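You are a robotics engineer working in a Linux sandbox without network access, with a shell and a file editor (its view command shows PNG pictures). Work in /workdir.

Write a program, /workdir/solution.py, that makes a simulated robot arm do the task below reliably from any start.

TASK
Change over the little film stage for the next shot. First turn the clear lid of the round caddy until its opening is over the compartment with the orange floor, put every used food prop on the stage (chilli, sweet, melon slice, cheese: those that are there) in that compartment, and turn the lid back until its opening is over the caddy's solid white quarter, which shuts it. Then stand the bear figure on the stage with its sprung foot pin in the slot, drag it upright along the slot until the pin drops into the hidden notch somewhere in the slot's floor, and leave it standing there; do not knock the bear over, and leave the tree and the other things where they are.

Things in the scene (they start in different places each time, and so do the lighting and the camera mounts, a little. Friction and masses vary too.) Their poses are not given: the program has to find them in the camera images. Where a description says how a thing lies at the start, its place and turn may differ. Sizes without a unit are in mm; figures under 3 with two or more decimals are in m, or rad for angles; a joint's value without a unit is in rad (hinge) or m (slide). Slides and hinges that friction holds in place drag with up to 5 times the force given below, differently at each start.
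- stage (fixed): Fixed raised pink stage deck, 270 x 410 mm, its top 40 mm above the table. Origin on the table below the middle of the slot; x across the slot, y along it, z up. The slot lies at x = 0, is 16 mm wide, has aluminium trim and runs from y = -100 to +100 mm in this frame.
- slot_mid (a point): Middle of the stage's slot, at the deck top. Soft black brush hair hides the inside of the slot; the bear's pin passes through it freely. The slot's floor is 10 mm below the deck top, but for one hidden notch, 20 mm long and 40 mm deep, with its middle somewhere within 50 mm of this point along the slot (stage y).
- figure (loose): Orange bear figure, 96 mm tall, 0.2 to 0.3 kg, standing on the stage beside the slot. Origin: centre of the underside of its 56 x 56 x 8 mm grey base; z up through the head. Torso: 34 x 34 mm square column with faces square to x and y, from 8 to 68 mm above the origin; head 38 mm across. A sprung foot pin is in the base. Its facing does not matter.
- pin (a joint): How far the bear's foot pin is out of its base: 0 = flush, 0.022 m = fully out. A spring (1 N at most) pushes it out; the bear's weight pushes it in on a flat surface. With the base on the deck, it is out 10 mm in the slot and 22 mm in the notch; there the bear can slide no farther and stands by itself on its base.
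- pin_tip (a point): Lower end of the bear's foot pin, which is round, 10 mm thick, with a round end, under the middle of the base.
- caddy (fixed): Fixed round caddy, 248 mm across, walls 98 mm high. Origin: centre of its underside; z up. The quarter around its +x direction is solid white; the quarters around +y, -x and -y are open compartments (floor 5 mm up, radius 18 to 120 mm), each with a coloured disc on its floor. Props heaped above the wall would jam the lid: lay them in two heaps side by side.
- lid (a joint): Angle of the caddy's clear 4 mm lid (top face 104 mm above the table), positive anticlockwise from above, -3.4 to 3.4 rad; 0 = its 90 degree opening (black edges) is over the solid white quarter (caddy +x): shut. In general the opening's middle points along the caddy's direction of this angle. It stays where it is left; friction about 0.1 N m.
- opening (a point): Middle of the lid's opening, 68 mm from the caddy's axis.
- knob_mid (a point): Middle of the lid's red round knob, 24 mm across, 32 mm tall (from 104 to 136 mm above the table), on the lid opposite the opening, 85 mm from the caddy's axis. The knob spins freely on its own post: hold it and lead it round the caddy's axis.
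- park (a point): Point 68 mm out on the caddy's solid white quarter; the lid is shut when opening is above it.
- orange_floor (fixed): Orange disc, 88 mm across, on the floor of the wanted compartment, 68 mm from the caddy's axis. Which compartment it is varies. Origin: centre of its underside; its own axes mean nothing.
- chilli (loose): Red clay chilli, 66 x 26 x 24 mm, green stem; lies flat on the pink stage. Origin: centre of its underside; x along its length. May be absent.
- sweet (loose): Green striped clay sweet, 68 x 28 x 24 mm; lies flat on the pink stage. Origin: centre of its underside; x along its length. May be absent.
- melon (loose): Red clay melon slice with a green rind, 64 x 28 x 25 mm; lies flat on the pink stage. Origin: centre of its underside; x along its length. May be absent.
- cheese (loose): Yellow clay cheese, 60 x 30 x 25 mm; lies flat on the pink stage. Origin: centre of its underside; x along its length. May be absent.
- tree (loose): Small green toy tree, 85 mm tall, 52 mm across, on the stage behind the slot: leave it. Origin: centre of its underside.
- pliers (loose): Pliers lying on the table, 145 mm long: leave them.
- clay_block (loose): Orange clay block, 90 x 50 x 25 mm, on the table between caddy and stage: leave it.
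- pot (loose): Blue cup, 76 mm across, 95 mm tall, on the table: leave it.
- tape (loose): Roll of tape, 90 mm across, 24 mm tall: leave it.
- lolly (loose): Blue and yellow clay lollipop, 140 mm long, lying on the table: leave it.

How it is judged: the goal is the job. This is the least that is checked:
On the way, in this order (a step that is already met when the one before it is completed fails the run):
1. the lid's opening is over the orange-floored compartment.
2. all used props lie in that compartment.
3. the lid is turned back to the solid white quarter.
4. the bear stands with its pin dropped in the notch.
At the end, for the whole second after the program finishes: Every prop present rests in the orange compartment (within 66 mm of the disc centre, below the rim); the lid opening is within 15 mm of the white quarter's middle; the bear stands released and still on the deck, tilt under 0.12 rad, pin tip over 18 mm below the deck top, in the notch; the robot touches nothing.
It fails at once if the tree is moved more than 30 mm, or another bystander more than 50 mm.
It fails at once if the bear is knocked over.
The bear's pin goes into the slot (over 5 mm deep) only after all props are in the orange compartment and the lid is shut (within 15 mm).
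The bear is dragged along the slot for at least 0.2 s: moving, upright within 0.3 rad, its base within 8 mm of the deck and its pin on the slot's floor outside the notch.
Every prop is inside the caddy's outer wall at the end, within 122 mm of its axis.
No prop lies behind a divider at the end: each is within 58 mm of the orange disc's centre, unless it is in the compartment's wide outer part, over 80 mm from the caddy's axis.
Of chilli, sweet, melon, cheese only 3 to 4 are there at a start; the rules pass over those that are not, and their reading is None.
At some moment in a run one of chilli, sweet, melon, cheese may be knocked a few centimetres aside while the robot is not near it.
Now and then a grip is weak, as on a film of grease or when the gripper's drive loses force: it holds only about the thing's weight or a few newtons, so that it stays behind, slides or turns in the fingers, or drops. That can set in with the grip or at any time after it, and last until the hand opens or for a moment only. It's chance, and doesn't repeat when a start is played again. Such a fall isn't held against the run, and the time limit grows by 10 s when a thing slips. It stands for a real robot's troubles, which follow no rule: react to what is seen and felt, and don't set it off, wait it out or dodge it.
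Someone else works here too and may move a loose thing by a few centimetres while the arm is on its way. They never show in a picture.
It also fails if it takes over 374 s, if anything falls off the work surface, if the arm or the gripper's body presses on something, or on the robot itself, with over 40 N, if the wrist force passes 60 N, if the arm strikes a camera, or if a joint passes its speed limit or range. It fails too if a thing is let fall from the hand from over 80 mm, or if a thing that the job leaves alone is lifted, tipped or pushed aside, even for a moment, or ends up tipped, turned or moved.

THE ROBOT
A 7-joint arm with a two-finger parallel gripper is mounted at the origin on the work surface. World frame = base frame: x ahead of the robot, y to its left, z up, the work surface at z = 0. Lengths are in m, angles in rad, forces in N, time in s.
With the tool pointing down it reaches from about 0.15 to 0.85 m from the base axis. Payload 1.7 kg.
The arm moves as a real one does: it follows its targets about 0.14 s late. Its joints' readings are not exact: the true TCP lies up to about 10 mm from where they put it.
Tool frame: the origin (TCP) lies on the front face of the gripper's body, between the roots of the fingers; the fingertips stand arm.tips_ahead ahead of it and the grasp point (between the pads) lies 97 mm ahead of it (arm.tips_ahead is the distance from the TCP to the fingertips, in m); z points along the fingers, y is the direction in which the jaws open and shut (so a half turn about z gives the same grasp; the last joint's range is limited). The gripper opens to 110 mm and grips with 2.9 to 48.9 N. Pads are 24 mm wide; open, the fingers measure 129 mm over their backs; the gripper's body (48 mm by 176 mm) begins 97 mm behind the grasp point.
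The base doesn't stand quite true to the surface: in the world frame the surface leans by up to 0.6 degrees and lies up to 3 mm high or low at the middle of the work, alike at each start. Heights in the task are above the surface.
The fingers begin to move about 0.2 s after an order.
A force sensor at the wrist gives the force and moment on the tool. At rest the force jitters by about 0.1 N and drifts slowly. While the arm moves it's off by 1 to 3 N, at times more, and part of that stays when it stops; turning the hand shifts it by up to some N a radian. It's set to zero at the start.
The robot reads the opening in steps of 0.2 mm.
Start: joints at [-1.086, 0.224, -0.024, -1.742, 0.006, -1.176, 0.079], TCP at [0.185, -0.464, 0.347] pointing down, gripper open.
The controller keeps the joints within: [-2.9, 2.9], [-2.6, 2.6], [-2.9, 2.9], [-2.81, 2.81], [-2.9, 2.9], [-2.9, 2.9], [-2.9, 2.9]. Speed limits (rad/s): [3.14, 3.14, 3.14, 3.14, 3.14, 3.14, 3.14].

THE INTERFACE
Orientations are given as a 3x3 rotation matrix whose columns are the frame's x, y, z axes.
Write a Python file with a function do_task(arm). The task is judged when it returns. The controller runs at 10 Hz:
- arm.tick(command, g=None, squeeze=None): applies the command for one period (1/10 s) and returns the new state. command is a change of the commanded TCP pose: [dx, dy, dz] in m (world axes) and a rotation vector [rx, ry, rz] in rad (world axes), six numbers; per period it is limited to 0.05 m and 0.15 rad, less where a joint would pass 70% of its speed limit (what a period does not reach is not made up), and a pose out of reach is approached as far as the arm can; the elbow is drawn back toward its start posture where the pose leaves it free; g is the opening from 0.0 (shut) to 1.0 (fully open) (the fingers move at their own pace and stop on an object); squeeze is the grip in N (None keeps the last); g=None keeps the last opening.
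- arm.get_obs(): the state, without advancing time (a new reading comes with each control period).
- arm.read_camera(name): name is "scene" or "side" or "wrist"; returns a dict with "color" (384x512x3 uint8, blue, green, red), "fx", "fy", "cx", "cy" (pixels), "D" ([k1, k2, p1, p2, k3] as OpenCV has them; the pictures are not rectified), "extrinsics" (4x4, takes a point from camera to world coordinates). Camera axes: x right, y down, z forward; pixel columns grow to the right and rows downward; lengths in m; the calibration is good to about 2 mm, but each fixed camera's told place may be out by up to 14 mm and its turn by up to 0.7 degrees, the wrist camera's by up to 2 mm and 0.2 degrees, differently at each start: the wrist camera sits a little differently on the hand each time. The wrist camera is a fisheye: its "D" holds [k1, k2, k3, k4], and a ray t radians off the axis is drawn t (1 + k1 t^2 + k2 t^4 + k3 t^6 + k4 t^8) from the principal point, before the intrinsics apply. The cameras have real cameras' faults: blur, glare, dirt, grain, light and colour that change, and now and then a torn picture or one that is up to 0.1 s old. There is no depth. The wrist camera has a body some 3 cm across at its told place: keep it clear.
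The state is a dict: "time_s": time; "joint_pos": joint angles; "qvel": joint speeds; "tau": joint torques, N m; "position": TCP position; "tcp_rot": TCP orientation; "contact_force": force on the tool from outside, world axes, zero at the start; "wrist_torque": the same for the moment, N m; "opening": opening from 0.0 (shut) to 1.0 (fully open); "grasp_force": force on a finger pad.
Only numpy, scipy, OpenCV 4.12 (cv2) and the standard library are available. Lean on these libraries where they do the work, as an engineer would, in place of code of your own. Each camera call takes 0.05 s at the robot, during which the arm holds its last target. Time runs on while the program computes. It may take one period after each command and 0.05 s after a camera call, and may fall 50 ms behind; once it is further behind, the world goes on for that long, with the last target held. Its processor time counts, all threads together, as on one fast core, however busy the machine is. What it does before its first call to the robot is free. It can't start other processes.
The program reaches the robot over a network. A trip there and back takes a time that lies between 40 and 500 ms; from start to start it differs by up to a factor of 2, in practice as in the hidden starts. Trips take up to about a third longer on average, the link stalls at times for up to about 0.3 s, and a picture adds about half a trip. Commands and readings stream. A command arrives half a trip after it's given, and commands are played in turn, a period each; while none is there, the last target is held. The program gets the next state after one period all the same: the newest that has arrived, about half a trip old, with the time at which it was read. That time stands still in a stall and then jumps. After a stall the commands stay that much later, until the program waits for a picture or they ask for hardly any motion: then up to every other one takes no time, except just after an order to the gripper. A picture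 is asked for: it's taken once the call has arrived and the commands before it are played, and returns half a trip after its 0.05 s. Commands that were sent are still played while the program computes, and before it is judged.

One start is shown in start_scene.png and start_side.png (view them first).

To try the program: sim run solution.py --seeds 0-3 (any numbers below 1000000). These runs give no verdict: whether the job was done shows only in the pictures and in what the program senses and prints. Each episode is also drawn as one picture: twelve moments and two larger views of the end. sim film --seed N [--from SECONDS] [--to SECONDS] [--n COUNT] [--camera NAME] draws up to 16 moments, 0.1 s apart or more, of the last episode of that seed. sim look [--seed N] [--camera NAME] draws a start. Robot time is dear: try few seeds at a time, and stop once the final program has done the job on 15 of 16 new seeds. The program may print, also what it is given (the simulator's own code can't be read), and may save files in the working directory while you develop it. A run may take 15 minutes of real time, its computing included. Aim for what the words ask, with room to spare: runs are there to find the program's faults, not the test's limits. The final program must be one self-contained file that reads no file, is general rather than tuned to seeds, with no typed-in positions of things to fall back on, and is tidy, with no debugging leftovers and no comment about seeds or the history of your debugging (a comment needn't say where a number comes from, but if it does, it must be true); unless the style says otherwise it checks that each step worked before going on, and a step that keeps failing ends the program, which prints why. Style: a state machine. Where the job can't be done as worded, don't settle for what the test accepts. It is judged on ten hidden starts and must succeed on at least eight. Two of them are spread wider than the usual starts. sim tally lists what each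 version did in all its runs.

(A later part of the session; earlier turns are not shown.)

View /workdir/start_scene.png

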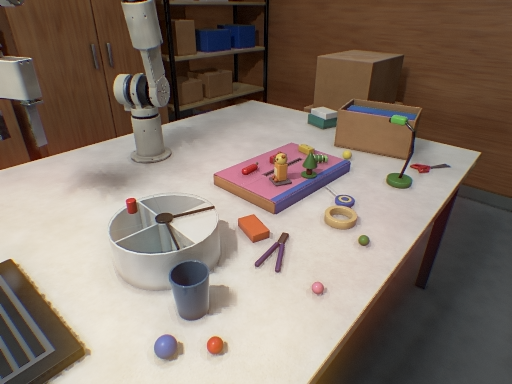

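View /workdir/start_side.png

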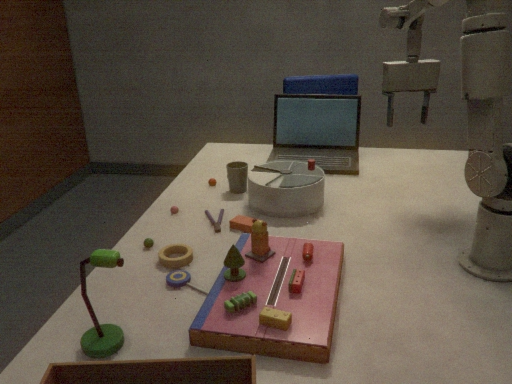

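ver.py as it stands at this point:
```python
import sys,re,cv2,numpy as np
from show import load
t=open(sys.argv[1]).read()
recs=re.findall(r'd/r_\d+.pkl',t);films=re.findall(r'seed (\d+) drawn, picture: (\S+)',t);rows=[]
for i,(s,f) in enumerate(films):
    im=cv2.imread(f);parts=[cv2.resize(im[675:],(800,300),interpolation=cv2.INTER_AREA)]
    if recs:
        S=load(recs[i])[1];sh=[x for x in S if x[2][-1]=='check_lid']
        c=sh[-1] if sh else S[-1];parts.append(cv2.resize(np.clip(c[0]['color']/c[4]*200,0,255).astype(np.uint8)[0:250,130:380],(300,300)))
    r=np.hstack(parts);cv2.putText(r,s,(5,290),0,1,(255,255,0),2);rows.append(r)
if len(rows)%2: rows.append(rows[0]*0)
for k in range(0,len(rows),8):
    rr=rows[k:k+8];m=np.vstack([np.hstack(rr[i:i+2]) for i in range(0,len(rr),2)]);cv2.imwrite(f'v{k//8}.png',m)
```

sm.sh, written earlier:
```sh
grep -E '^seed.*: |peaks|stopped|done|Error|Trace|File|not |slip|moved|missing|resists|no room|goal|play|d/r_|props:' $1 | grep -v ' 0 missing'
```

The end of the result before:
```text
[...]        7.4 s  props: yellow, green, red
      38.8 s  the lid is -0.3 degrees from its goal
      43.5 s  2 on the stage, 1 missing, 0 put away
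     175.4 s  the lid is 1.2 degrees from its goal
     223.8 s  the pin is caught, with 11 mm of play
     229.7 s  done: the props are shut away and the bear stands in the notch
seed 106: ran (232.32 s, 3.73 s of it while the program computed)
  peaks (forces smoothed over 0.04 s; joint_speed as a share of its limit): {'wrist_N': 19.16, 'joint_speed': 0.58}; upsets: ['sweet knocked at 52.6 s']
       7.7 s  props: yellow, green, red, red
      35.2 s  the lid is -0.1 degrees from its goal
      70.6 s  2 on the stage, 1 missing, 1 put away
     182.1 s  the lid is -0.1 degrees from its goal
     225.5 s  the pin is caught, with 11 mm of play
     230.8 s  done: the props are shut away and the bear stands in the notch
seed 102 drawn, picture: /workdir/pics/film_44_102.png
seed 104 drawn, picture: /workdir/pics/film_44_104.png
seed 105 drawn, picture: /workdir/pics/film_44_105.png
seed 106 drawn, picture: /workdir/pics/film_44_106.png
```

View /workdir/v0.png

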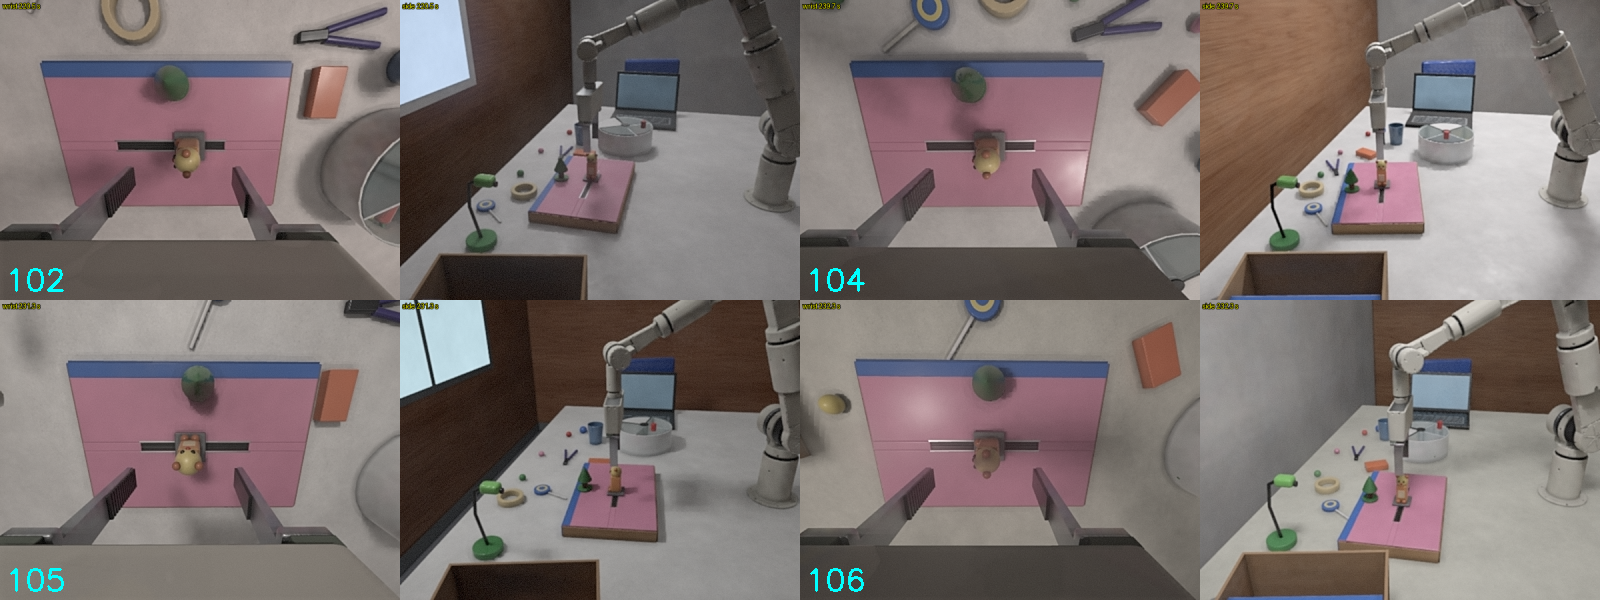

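```bash
cd /workdir && cat > cad.py <<'E'
import sys,re,subprocess,cv2,numpy as np
t=''.join(open(f).read() for f in sys.argv[1:]);tiles=[]
for s,body in re.findall(r'seed (\d+): (.*?)(?=\nseed |\Z)',t,re.S):
    ts=re.findall(r'([\d.]+) s  the lid is',body)
    if not ts: continue
    x=float(ts[-1]);o=subprocess.run(f'sim film --seed {s} --from {x-.1:.1f} --to {x:.1f} --n 1 --camera wrist',shell=True,capture_output=True,text=True)
    p=re.search(r'/\S+\.png',o.stdout+o.stderr)
    if not p: print(o);continue
    im=cv2.imread(p.group(0));im=cv2.resize(im,(640,int(640*im.shape[0]/im.shape[1])));cv2.putText(im,s,(5,60),0,1,(255,255,0),2);tiles.append(im)
while len(tiles)%3: tiles.append(tiles[0]*0)
cv2.imwrite('c.png',np.vstack([np.hstack(tiles[i:i+3]) for i in range(0,len(tiles),3)]))
E
sim run solution.py --seeds 107-110 > f3.txt; sh sm.sh f3.txt; python3 ver.py f3.txt; python3 cad.py f2.txt f3.txt
```

View /workdir/v0.png

View /workdir/c.png

```text
seed 107: ran (184.16 s, 1.95 s of it while the program computed)
  peaks (forces smoothed over 0.04 s; joint_speed as a share of its limit): {'wrist_N': 21.89, 'joint_speed': 0.48}; upsets: ['melon knocked at 61.6 s']
       7.0 s  props: yellow, red, red
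      31.6 s  the lid is -1.1 degrees from its goal
     137.3 s  the lid is -0.1 degrees from its goal
     176.0 s  the pin is caught, with 12 mm of play
     182.7 s  done: the props are shut away and the bear stands in the notch
seed 108: ran (232.33 s, 2.36 s of it while the program computed)
  peaks (forces smoothed over 0.04 s; joint_speed as a share of its limit): {'wrist_N': 23.64, 'joint_speed': 0.49}; upsets: ['sweet knocked at 65.5 s']
       7.7 s  props: yellow, red, green, red
      35.7 s  the lid is -0.2 degrees from its goal
     175.2 s  the lid is -0.2 degrees from its goal
     225.1 s  the pin is caught, with 11 mm of play
     230.8 s  done: the props are shut away and the bear stands in the notch
seed 109: ran (221.2 s, 2.08 s of it while the program computed)
  peaks (forces smoothed over 0.04 s; joint_speed as a share of its limit): {'wrist_N': 20.91, 'joint_speed': 0.52}
       7.8 s  props: yellow, green, red
      38.2 s  the lid is -1.5 degrees from its goal
     157.1 s  the lid is -1.5 degrees from its goal
     213.5 s  the pin is caught, with 11 mm of play
     219.7 s  done: the props are shut away and the bear stands in the notch
seed 110: ran (198.97 s, 1.53 s of it while the program computed)
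  peaks (forces smoothed over 0.04 s; joint_speed as a share of its limit): {'wrist_N': 26.62, 'joint_speed': 0.41}; upsets: ['sweet knocked at 45.7 s']
       7.5 s  props: red, green, red
      33.8 s  the lid is 0.6 degrees from its goal
     146.7 s  the lid is 0.6 degrees from its goal
     191.6 s  the pin is caught, with 11 mm of play
     197.5 s  done: the props are shut away and the bear stands in the notch
seed 107 drawn, picture: /workdir/pics/film_48_107.png
seed 108 drawn, picture: /workdir/pics/film_48_108.png
seed 109 drawn, picture: /workdir/pics/film_48_109.png
seed 110 drawn, picture: /workdir/pics/film_48_110.png
```

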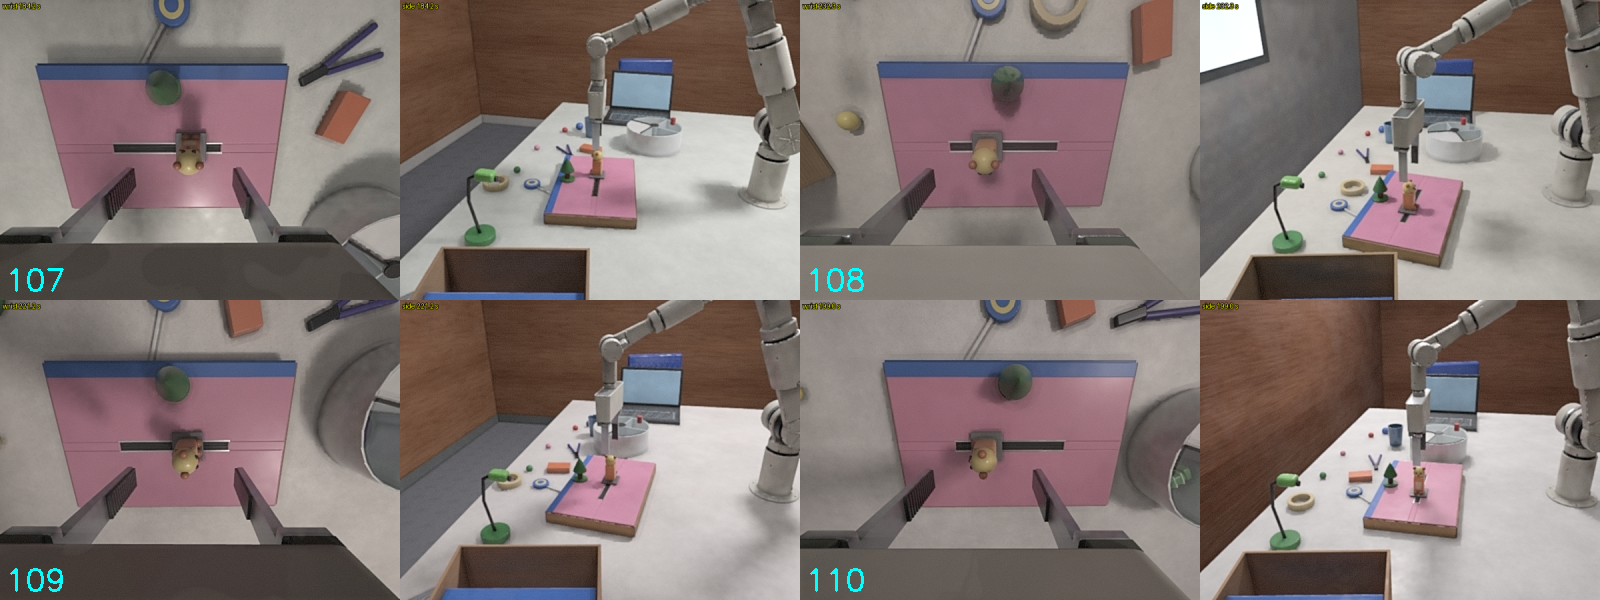

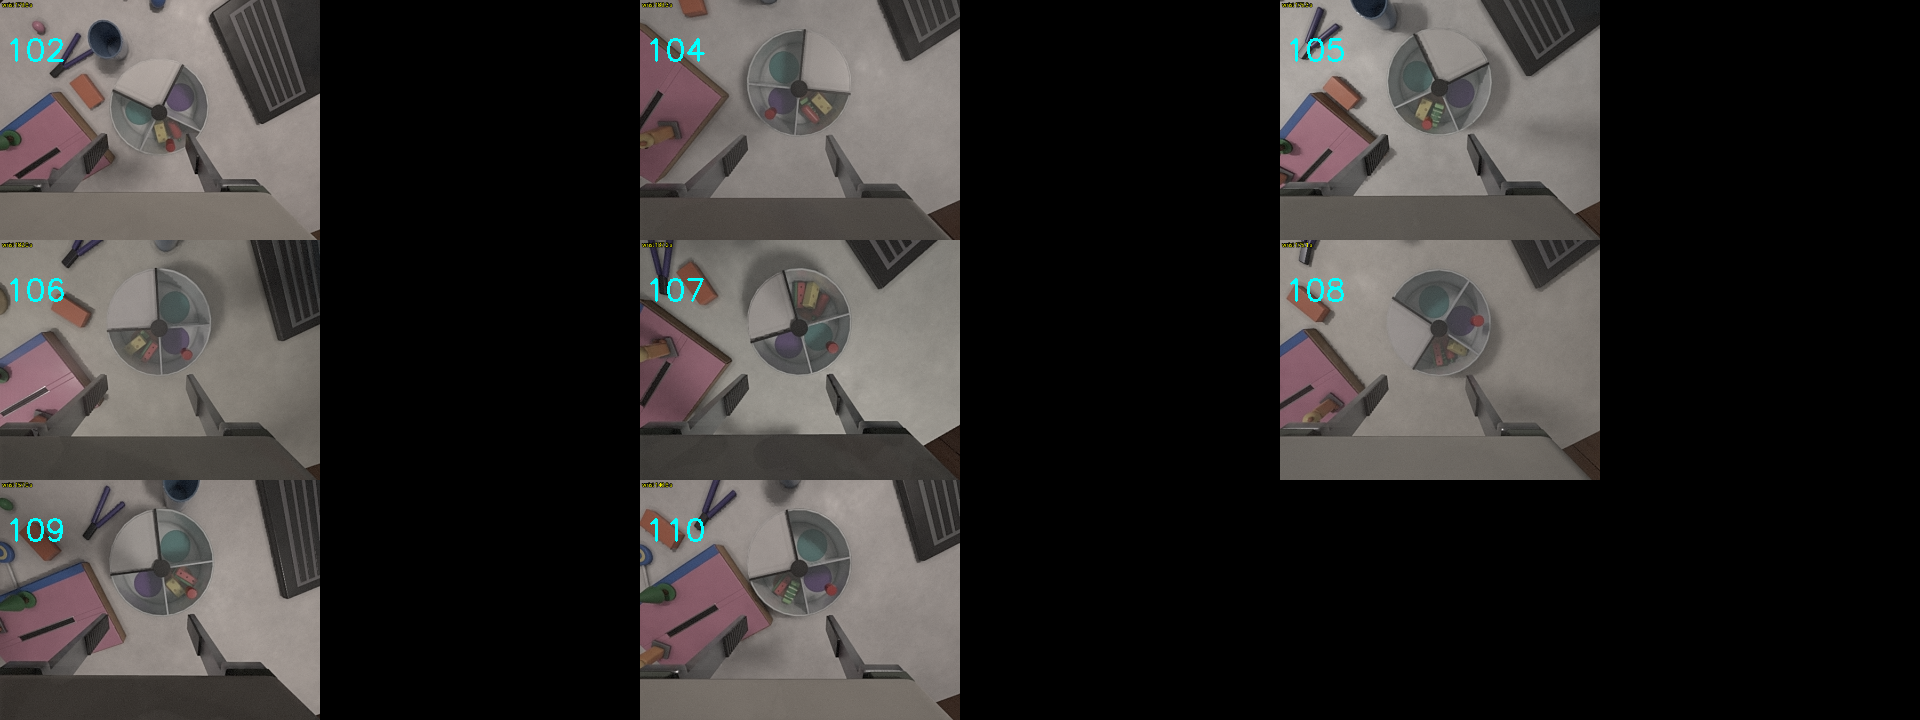

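```bash
cd /workdir && sed -i 's/im=cv2.resize(im,(640,int(640\*im.shape\[0\]\/im.shape\[1\])))/im=cv2.resize(im[:,:im.shape[1]\/\/2],(640,480))/' cad.py; sim run solution.py --seeds 111-115 > f4.txt; sh sm.sh f4.txt; python3 ver.py f4.txt; python3 cad.py f4.txt
```

View /workdir/v0.png

View /workdir/c.png

```text
seed 111: ran (191.51 s, 2.0 s of it while the program computed)
  peaks (forces smoothed over 0.04 s; joint_speed as a share of its limit): {'wrist_N': 30.26, 'joint_speed': 0.42}; upsets: ['chilli knocked at 12.0 s']
       7.0 s  props: red, green, red
      35.1 s  the lid is 2.2 degrees from its goal
     135.4 s  the lid is -0.3 degrees from its goal
     184.4 s  the pin is caught, with 11 mm of play
     190.0 s  done: the props are shut away and the bear stands in the notch
seed 112: ran (196.03 s, 1.69 s of it while the program computed)
  peaks (forces smoothed over 0.04 s; joint_speed as a share of its limit): {'wrist_N': 18.86, 'joint_speed': 0.46}; upsets: ['chilli knocked at 51.7 s']
       7.6 s  props: yellow, red, red
      33.1 s  the lid is 0.1 degrees from its goal
     146.7 s  the lid is -0.4 degrees from its goal
     188.7 s  the pin is caught, with 11 mm of play
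     194.5 s  done: the props are shut away and the bear stands in the notch
seed 113: ran (194.95 s, 2.11 s of it while the program computed)
  peaks (forces smoothed over 0.04 s; joint_speed as a share of its limit): {'wrist_N': 24.41, 'joint_speed': 0.43}
       7.0 s  props: yellow, green, red
      38.8 s  the lid is 0.5 degrees from its goal
      54.5 s  the prop is not held well
     151.4 s  the lid is 0.0 degrees from its goal
     188.2 s  the pin is caught, with 11 mm of play
     193.5 s  done: the props are shut away and the bear stands in the notch
seed 114: ran (205.48 s, 2.32 s of it while the program computed)
  peaks (forces smoothed over 0.04 s; joint_speed as a share of its limit): {'wrist_N': 20.24, 'joint_speed': 0.46}; upsets: ['chilli knocked at 8.4 s']
       6.8 s  props: yellow, green, red, red
      34.7 s  the lid is -0.1 degrees from its goal
     156.7 s  the lid is -0.6 degrees from its goal
     198.4 s  the pin is caught, with 11 mm of play
     204.0 s  done: the props are shut away and the bear stands in the notch
seed 115: ran (215.77 s, 2.12 s of it while the program computed)
  peaks (forces smoothed over 0.04 s; joint_speed as a share of its limit): {'wrist_N': 20.83, 'joint_speed': 0.55}; upsets: ['chilli knocked at 32.0 s']
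       6.9 s  props: yellow, green, red, red
      37.0 s  the lid is 0.1 degrees from its goal
     165.1 s  the lid is -0.9 degrees from its goal
     208.9 s  the pin is caught, with 11 mm of play
     214.3 s  done: the props are shut away and the bear stands in the notch
seed 111 drawn, picture: /workdir/pics/film_53_111.png
seed 112 drawn, picture: /workdir/pics/film_53_112.png
seed 113 drawn, picture: /workdir/pics/film_53_113.png
seed 114 drawn, picture: /workdir/pics/film_53_114.png
seed 115 drawn, picture: /workdir/pics/film_53_115.png
```

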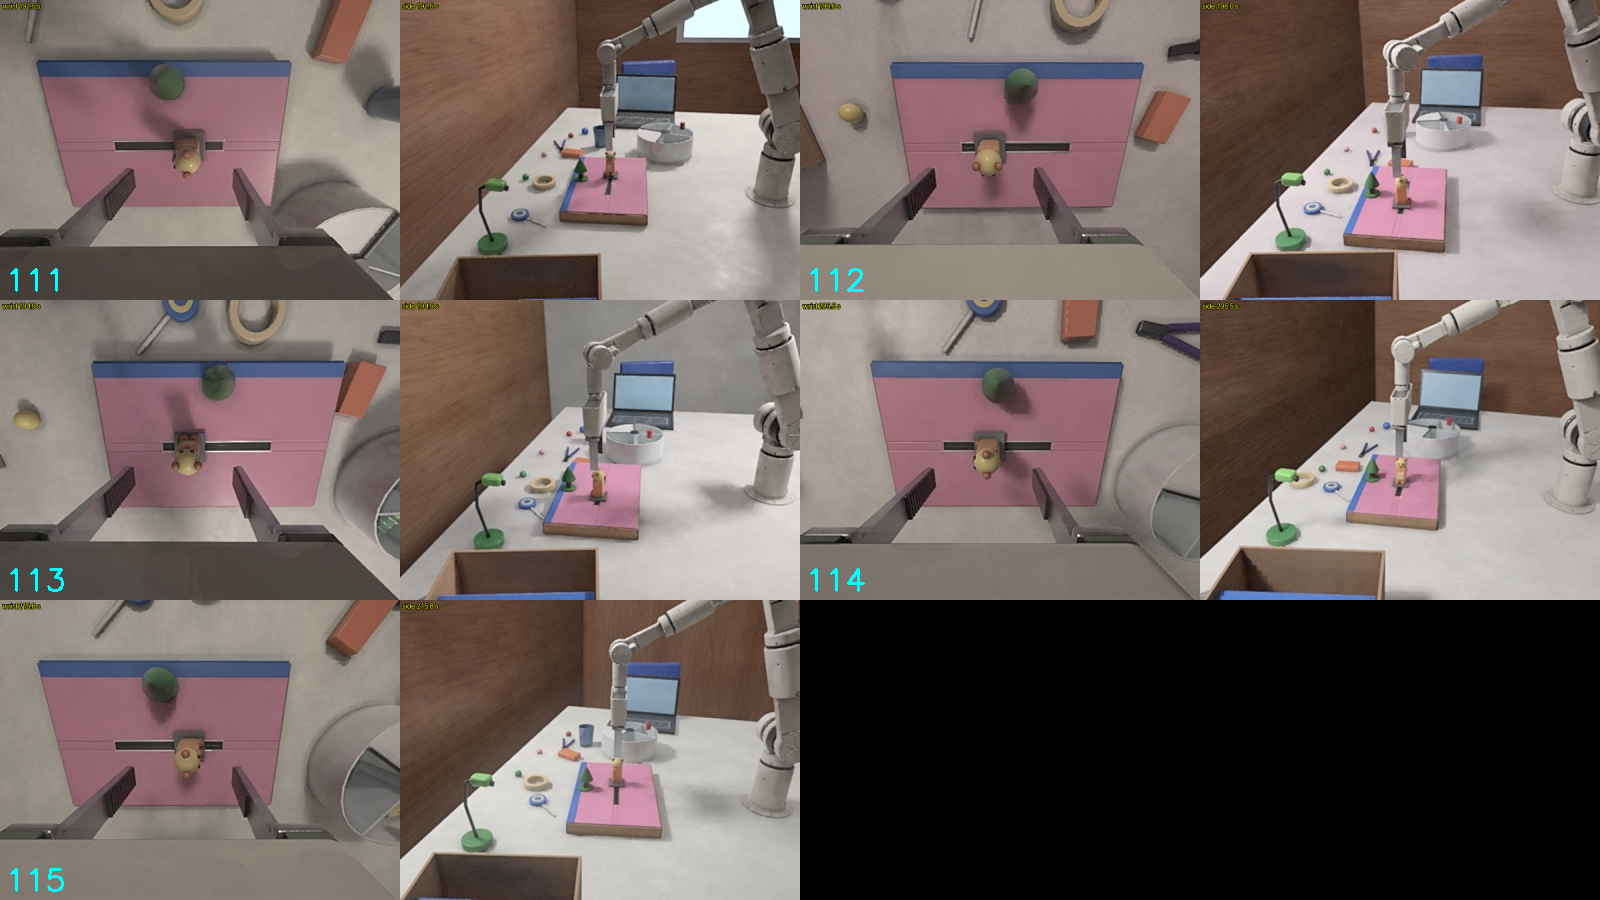

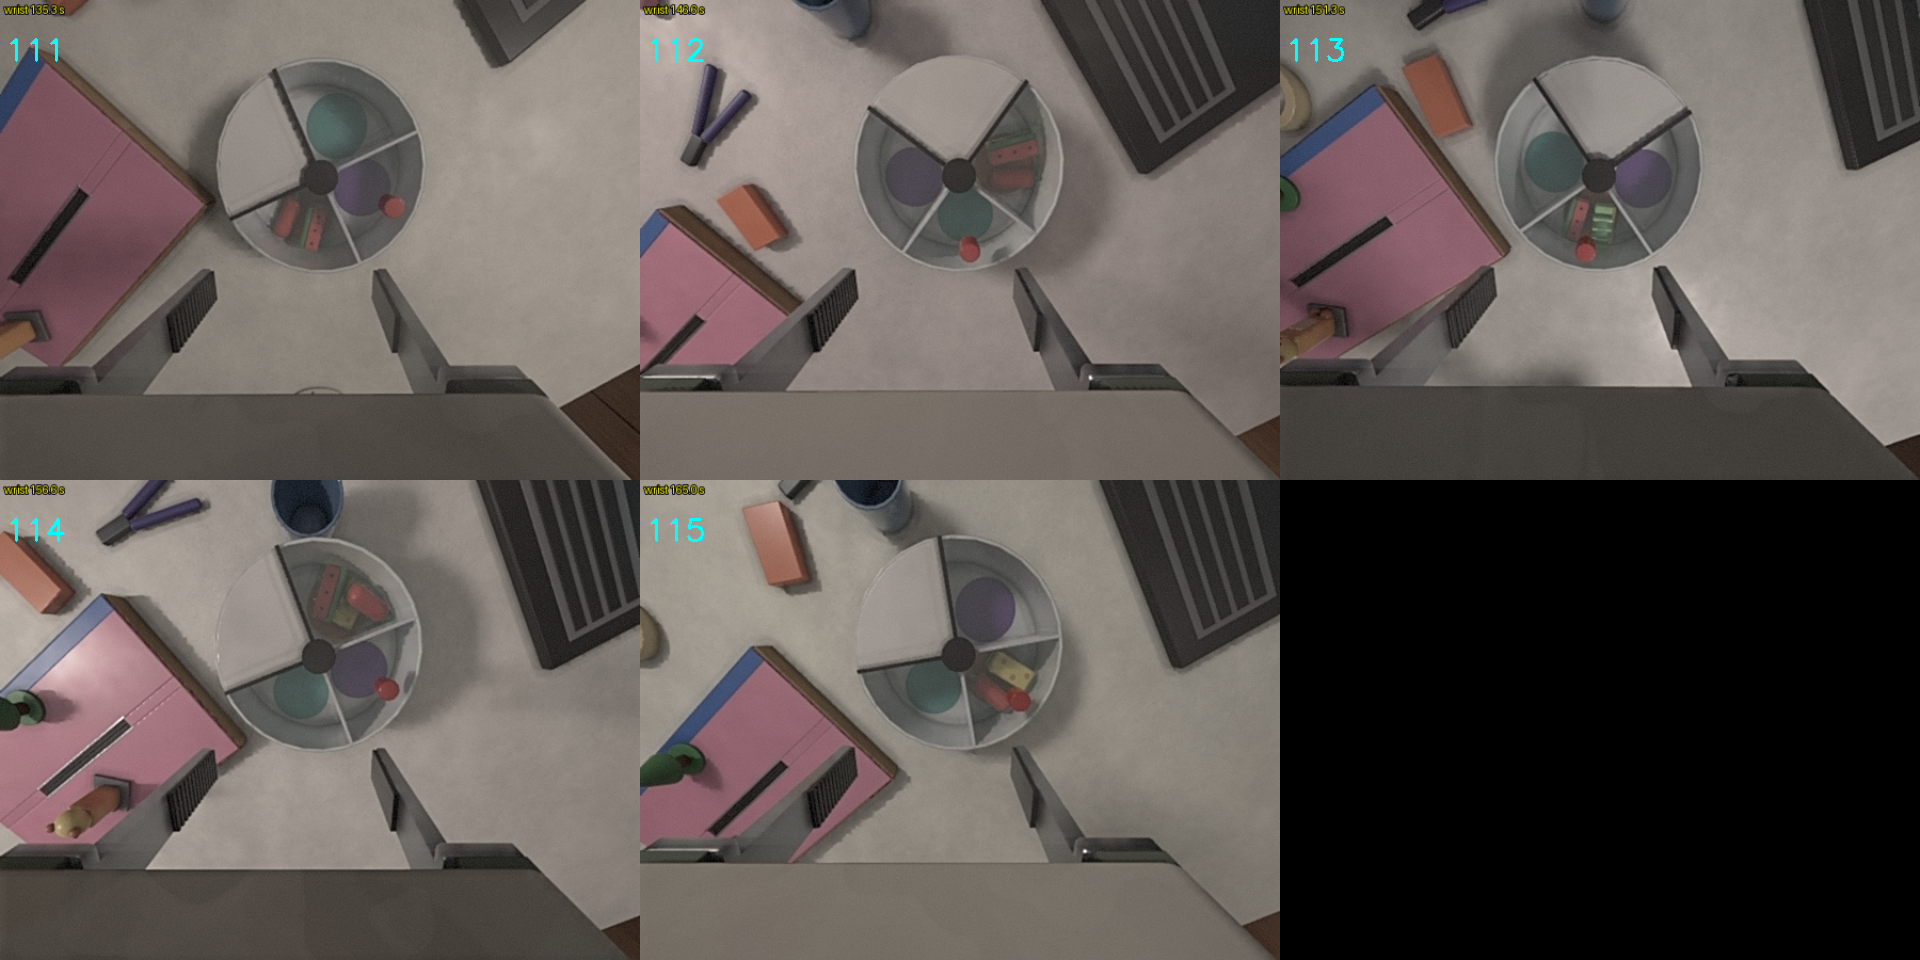

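```bash
cd /workdir && sim run solution.py --seeds 116-119 > f5.txt; sh sm.sh f5.txt; python3 ver.py f5.txt; python3 cad.py f5.txt; sim tally | tail -5
```

View /workdir/v0.png

View /workdir/c.png

```text
seed 116: ran (217.23 s, 3.41 s of it while the program computed)
  peaks (forces smoothed over 0.04 s; joint_speed as a share of its limit): {'wrist_N': 25.74, 'joint_speed': 0.48}; upsets: ['melon knocked at 49.6 s']
       7.2 s  props: yellow, red, red, green
      33.9 s  the lid is 0.4 degrees from its goal
     169.6 s  the lid is -0.6 degrees from its goal
     210.4 s  the pin is caught, with 11 mm of play
     215.8 s  done: the props are shut away and the bear stands in the notch
seed 117: ran (208.66 s, 2.77 s of it while the program computed)
  peaks (forces smoothed over 0.04 s; joint_speed as a share of its limit): {'wrist_N': 23.64, 'joint_speed': 0.44}; upsets: ['sweet knocked at 56.4 s']
       7.4 s  props: yellow, green, red
      39.5 s  the lid is 1.0 degrees from its goal
     158.4 s  the lid is -0.5 degrees from its goal
     201.6 s  the pin is caught, with 11 mm of play
     207.2 s  done: the props are shut away and the bear stands in the notch
seed 118: ran (316.71 s, 3.68 s of it while the program computed)
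  peaks (forces smoothed over 0.04 s; joint_speed as a share of its limit): {'wrist_N': 22.86, 'joint_speed': 0.45}; upsets: ['melon knocked at 22.0 s']
       7.5 s  props: yellow, green, red
      34.5 s  the lid is -0.3 degrees from its goal
      51.7 s  the prop is not held well
     115.1 s  the prop seems to have moved
     166.9 s  the lid is 0.2 degrees from its goal
     204.1 s  the pin is not felt in the slot
     250.6 s  the pin is caught, with 11 mm of play
     309.3 s  the pin is caught, with 11 mm of play
     315.2 s  done: the props are shut away and the bear stands in the notch
seed 119: ran (208.13 s, 2.75 s of it while the program computed)
  peaks (forces smoothed over 0.04 s; joint_speed as a share of its limit): {'wrist_N': 18.9, 'joint_speed': 0.47}; upsets: ['sweet knocked at 36.5 s']
       7.4 s  props: yellow, green, red
      41.3 s  the lid is -0.8 degrees from its goal
     159.3 s  the lid is -0.3 degrees from its goal
     201.1 s  the pin is caught, with 11 mm of play
     206.7 s  done: the props are shut away and the bear stands in the notch
seed 116 drawn, picture: /workdir/pics/film_57_116.png
seed 117 drawn, picture: /workdir/pics/film_57_117.png
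seed 118 drawn, picture: /workdir/pics/film_57_118.png
seed 119 drawn, picture: /workdir/pics/film_57_119.png
version 12, inj.py: 1 runs, on seeds 12; peak wrist force 29 N, highest fall 25 mm, largest shift of a thing to be left alone 0 mm
version 13, solution.py: 4 runs, on seeds 100-103; peak wrist force 24 N, highest fall 8 mm, largest shift of a thing to be left alone 0 mm
version 14, dev.py: 1 runs, on seeds 102; peak wrist force 2 N, highest fall 0 mm, largest shift of a thing to be left alone 0 mm
version 15, ex5.py: 1 runs, on seeds 102; peak wrist force 1 N, highest fall 0 mm, largest shift of a thing to be left alone 0 mm
version 16, solution.py as it stands: 17 runs, on seeds 102,104-119; peak wrist force 30 N, highest fall 12 mm, largest shift of a thing to be left alone 0 mm
```

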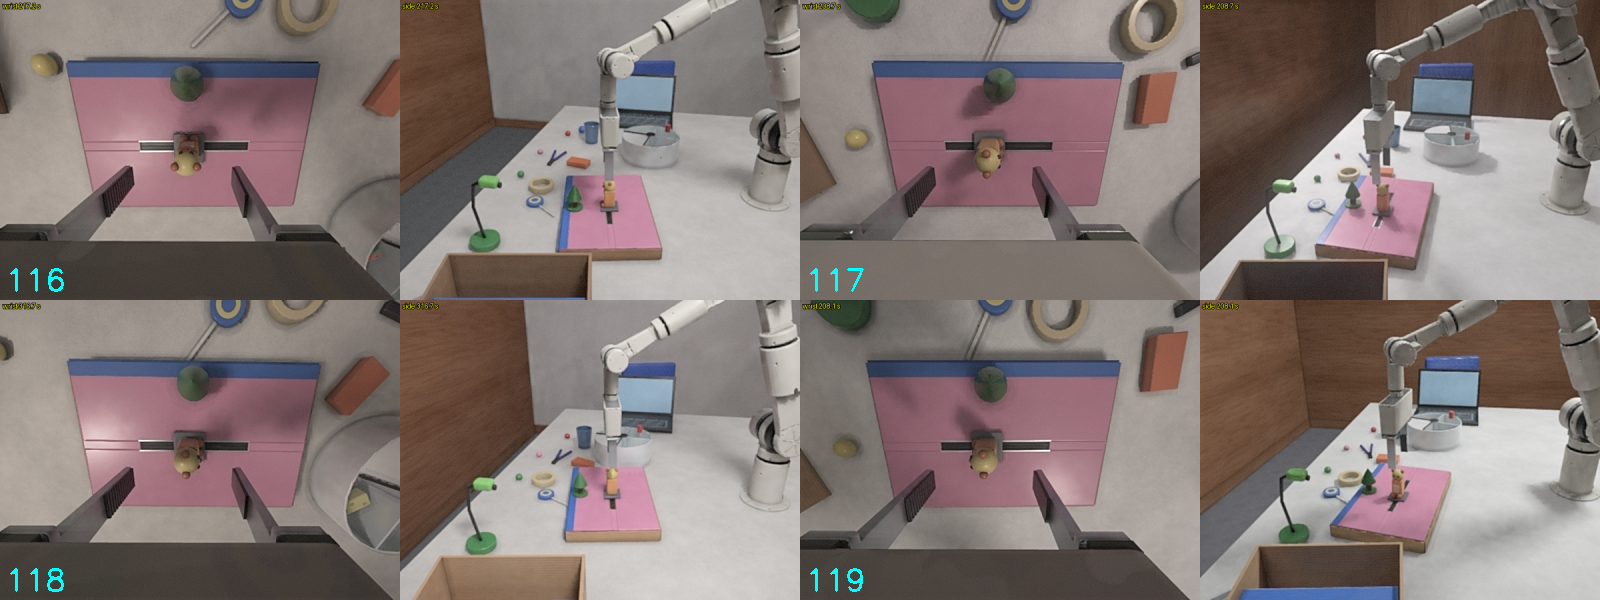

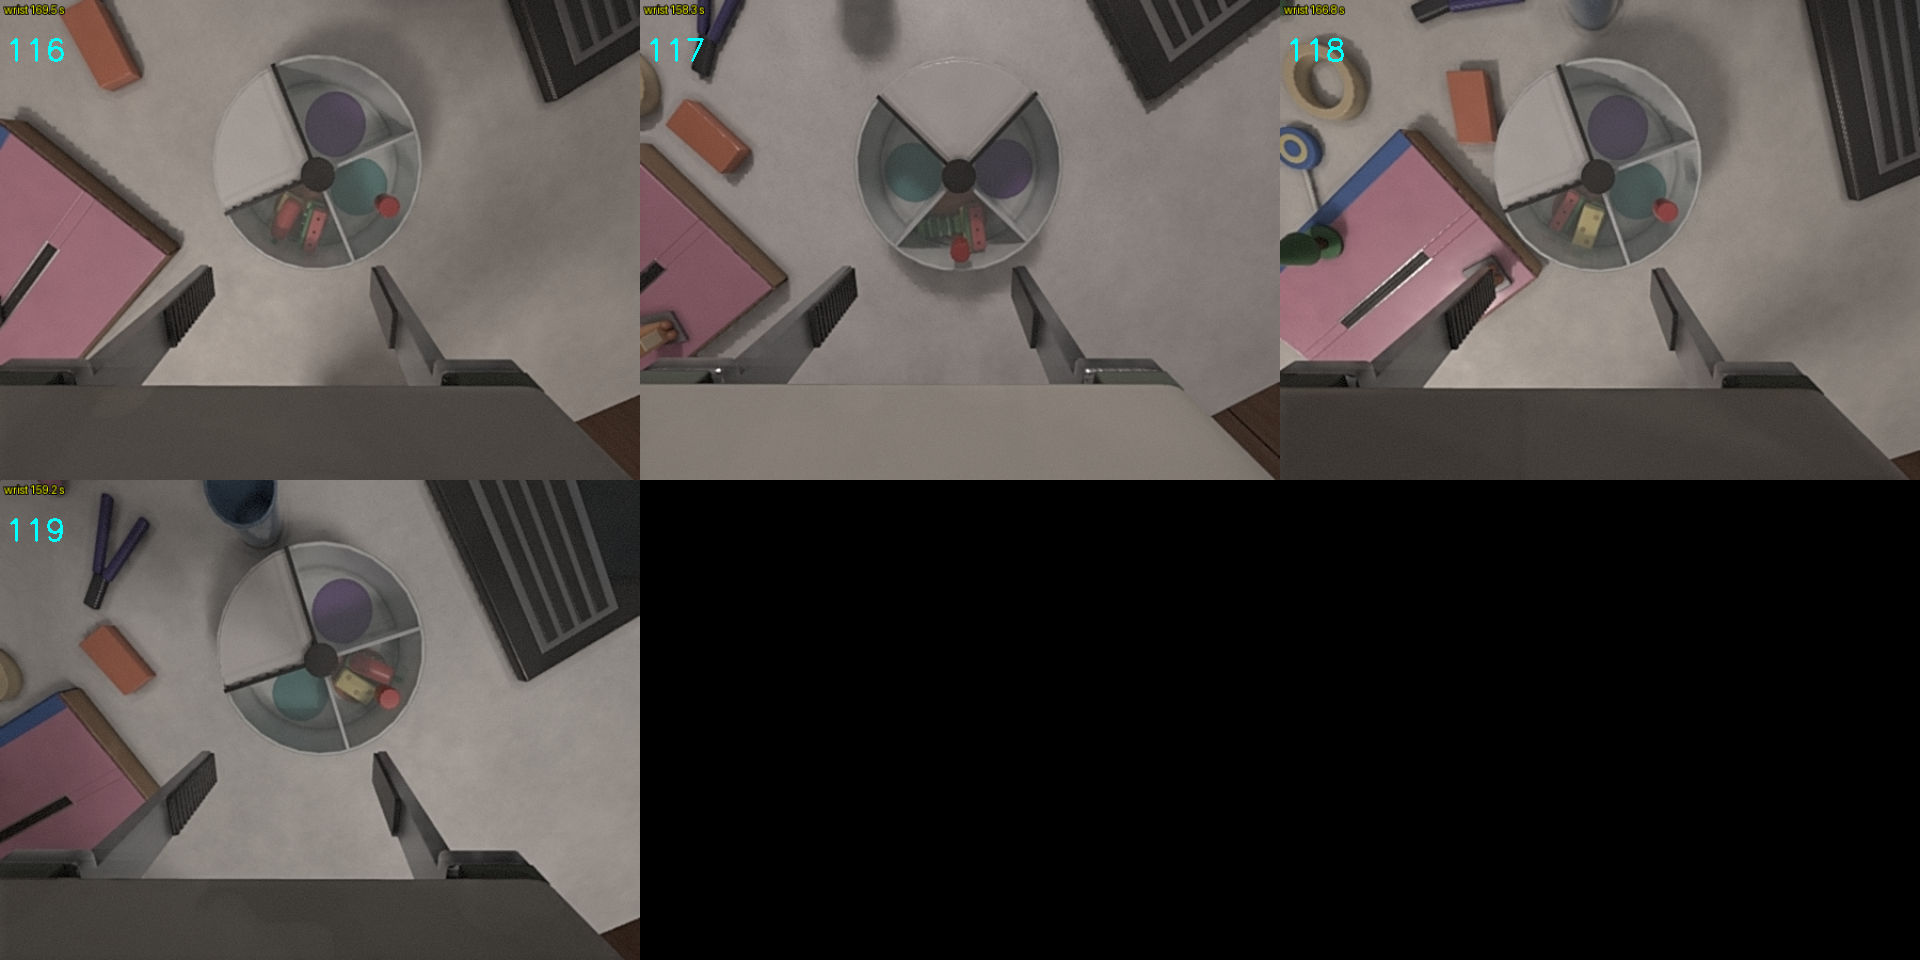

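```bash
cd /workdir && awk '/^seed 118: /{f=1}/^seed 119: /{f=0}f' f5.txt | tail -28; sim film --seed 118 --from 180 --to 315 --n 16 --camera wrist; grep -hE 'not held|slipped|moved|[1-9] missing|not felt' f[2-5].txt; grep -h '^seed.*ran' f[2-5].txt | awk '{print $4}' | sort | tr '\n' ' '; grep -c knocked f[2-5].txt; grep -niE 'seed|debug|todo|open\(' solution.py; python3 -m pyflakes solution.py; cat p1.py p2.py | cmp - solution.py
```

```text
     141.4 s  inspect_stage
     146.4 s  0 on the stage, 0 missing, 3 put away
     146.4 s  check_caddy
     148.8 s  turn_lid
     163.8 s  check_lid
     166.9 s  the lid is 0.2 degrees from its goal
     166.9 s  approach_bear
     173.4 s  grip_bear
     185.9 s  carry_bear
     192.3 s  seat_bear
     204.1 s  the pin is not felt in the slot
     208.5 s  approach_bear
     213.2 s  grip_bear
     226.3 s  carry_bear
     228.3 s  seat_bear
     237.9 s  drag_bear
     250.6 s  the pin is caught, with 11 mm of play
     250.8 s  release_bear
     258.2 s  approach_bear
     262.2 s  approach_bear
     267.1 s  grip_bear
     279.8 s  carry_bear
     281.0 s  seat_bear
     290.6 s  drag_bear
     298.1 s  drag_bear
     309.3 s  the pin is caught, with 11 mm of play
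     309.4 s  release_bear
     315.2 s  done: the props are shut away and the bear stands in the notch
picture: /workdir/pics/part_18_118.png
      43.5 s  2 on the stage, 1 missing, 0 put away
      70.6 s  2 on the stage, 1 missing, 1 put away
      54.5 s  the prop is not held well
      51.7 s  the prop is not held well
     115.1 s  the prop seems to have moved
     204.1 s  the pin is not felt in the slot
(184.16 (191.51 (194.95 (196.03 (198.97 (205.48 (208.13 (208.66 (215.77 (217.23 (220.5 (221.2 (231.28 (232.32 (232.33 (239.7 (316.71 f2.txt:4
f3.txt:3
f4.txt:4
f5.txt:4
```

View /workdir/pics/part_18_118.png

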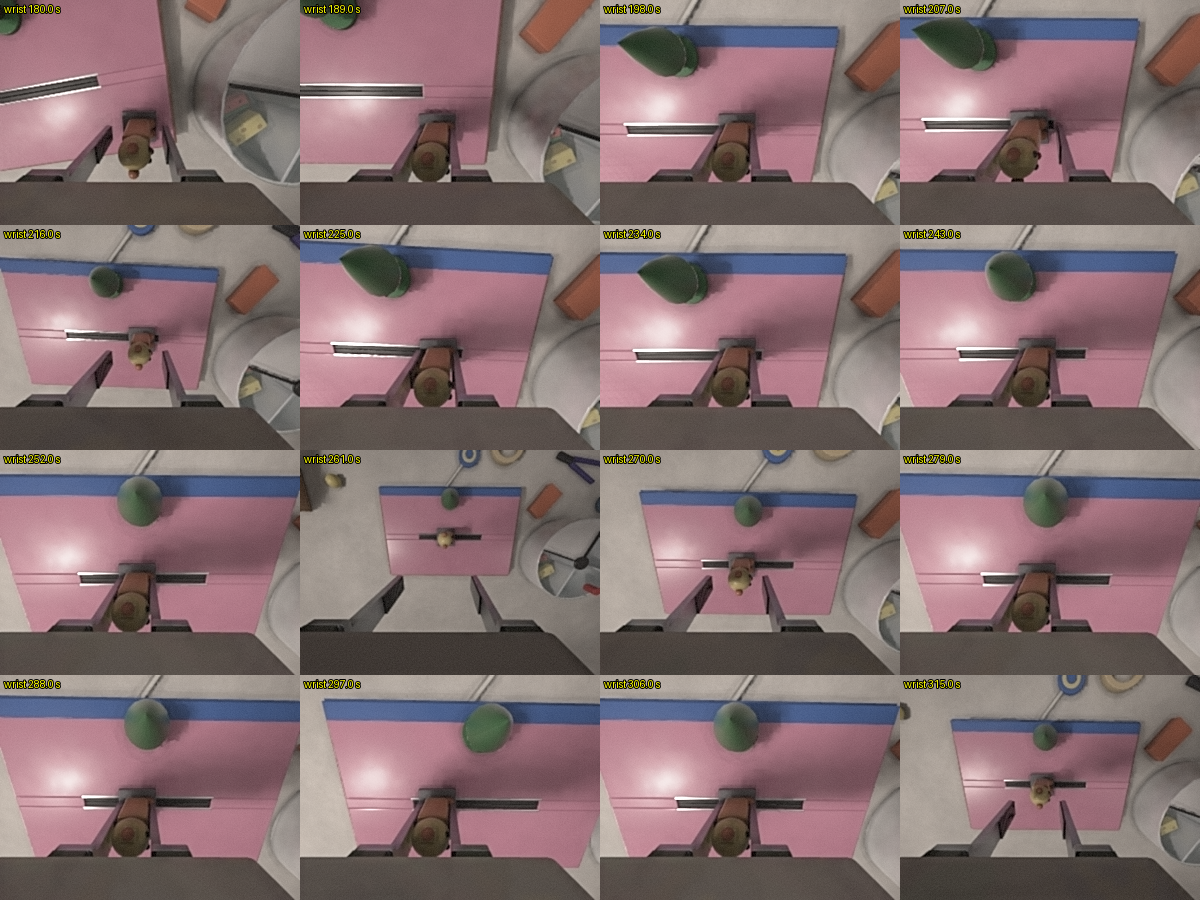

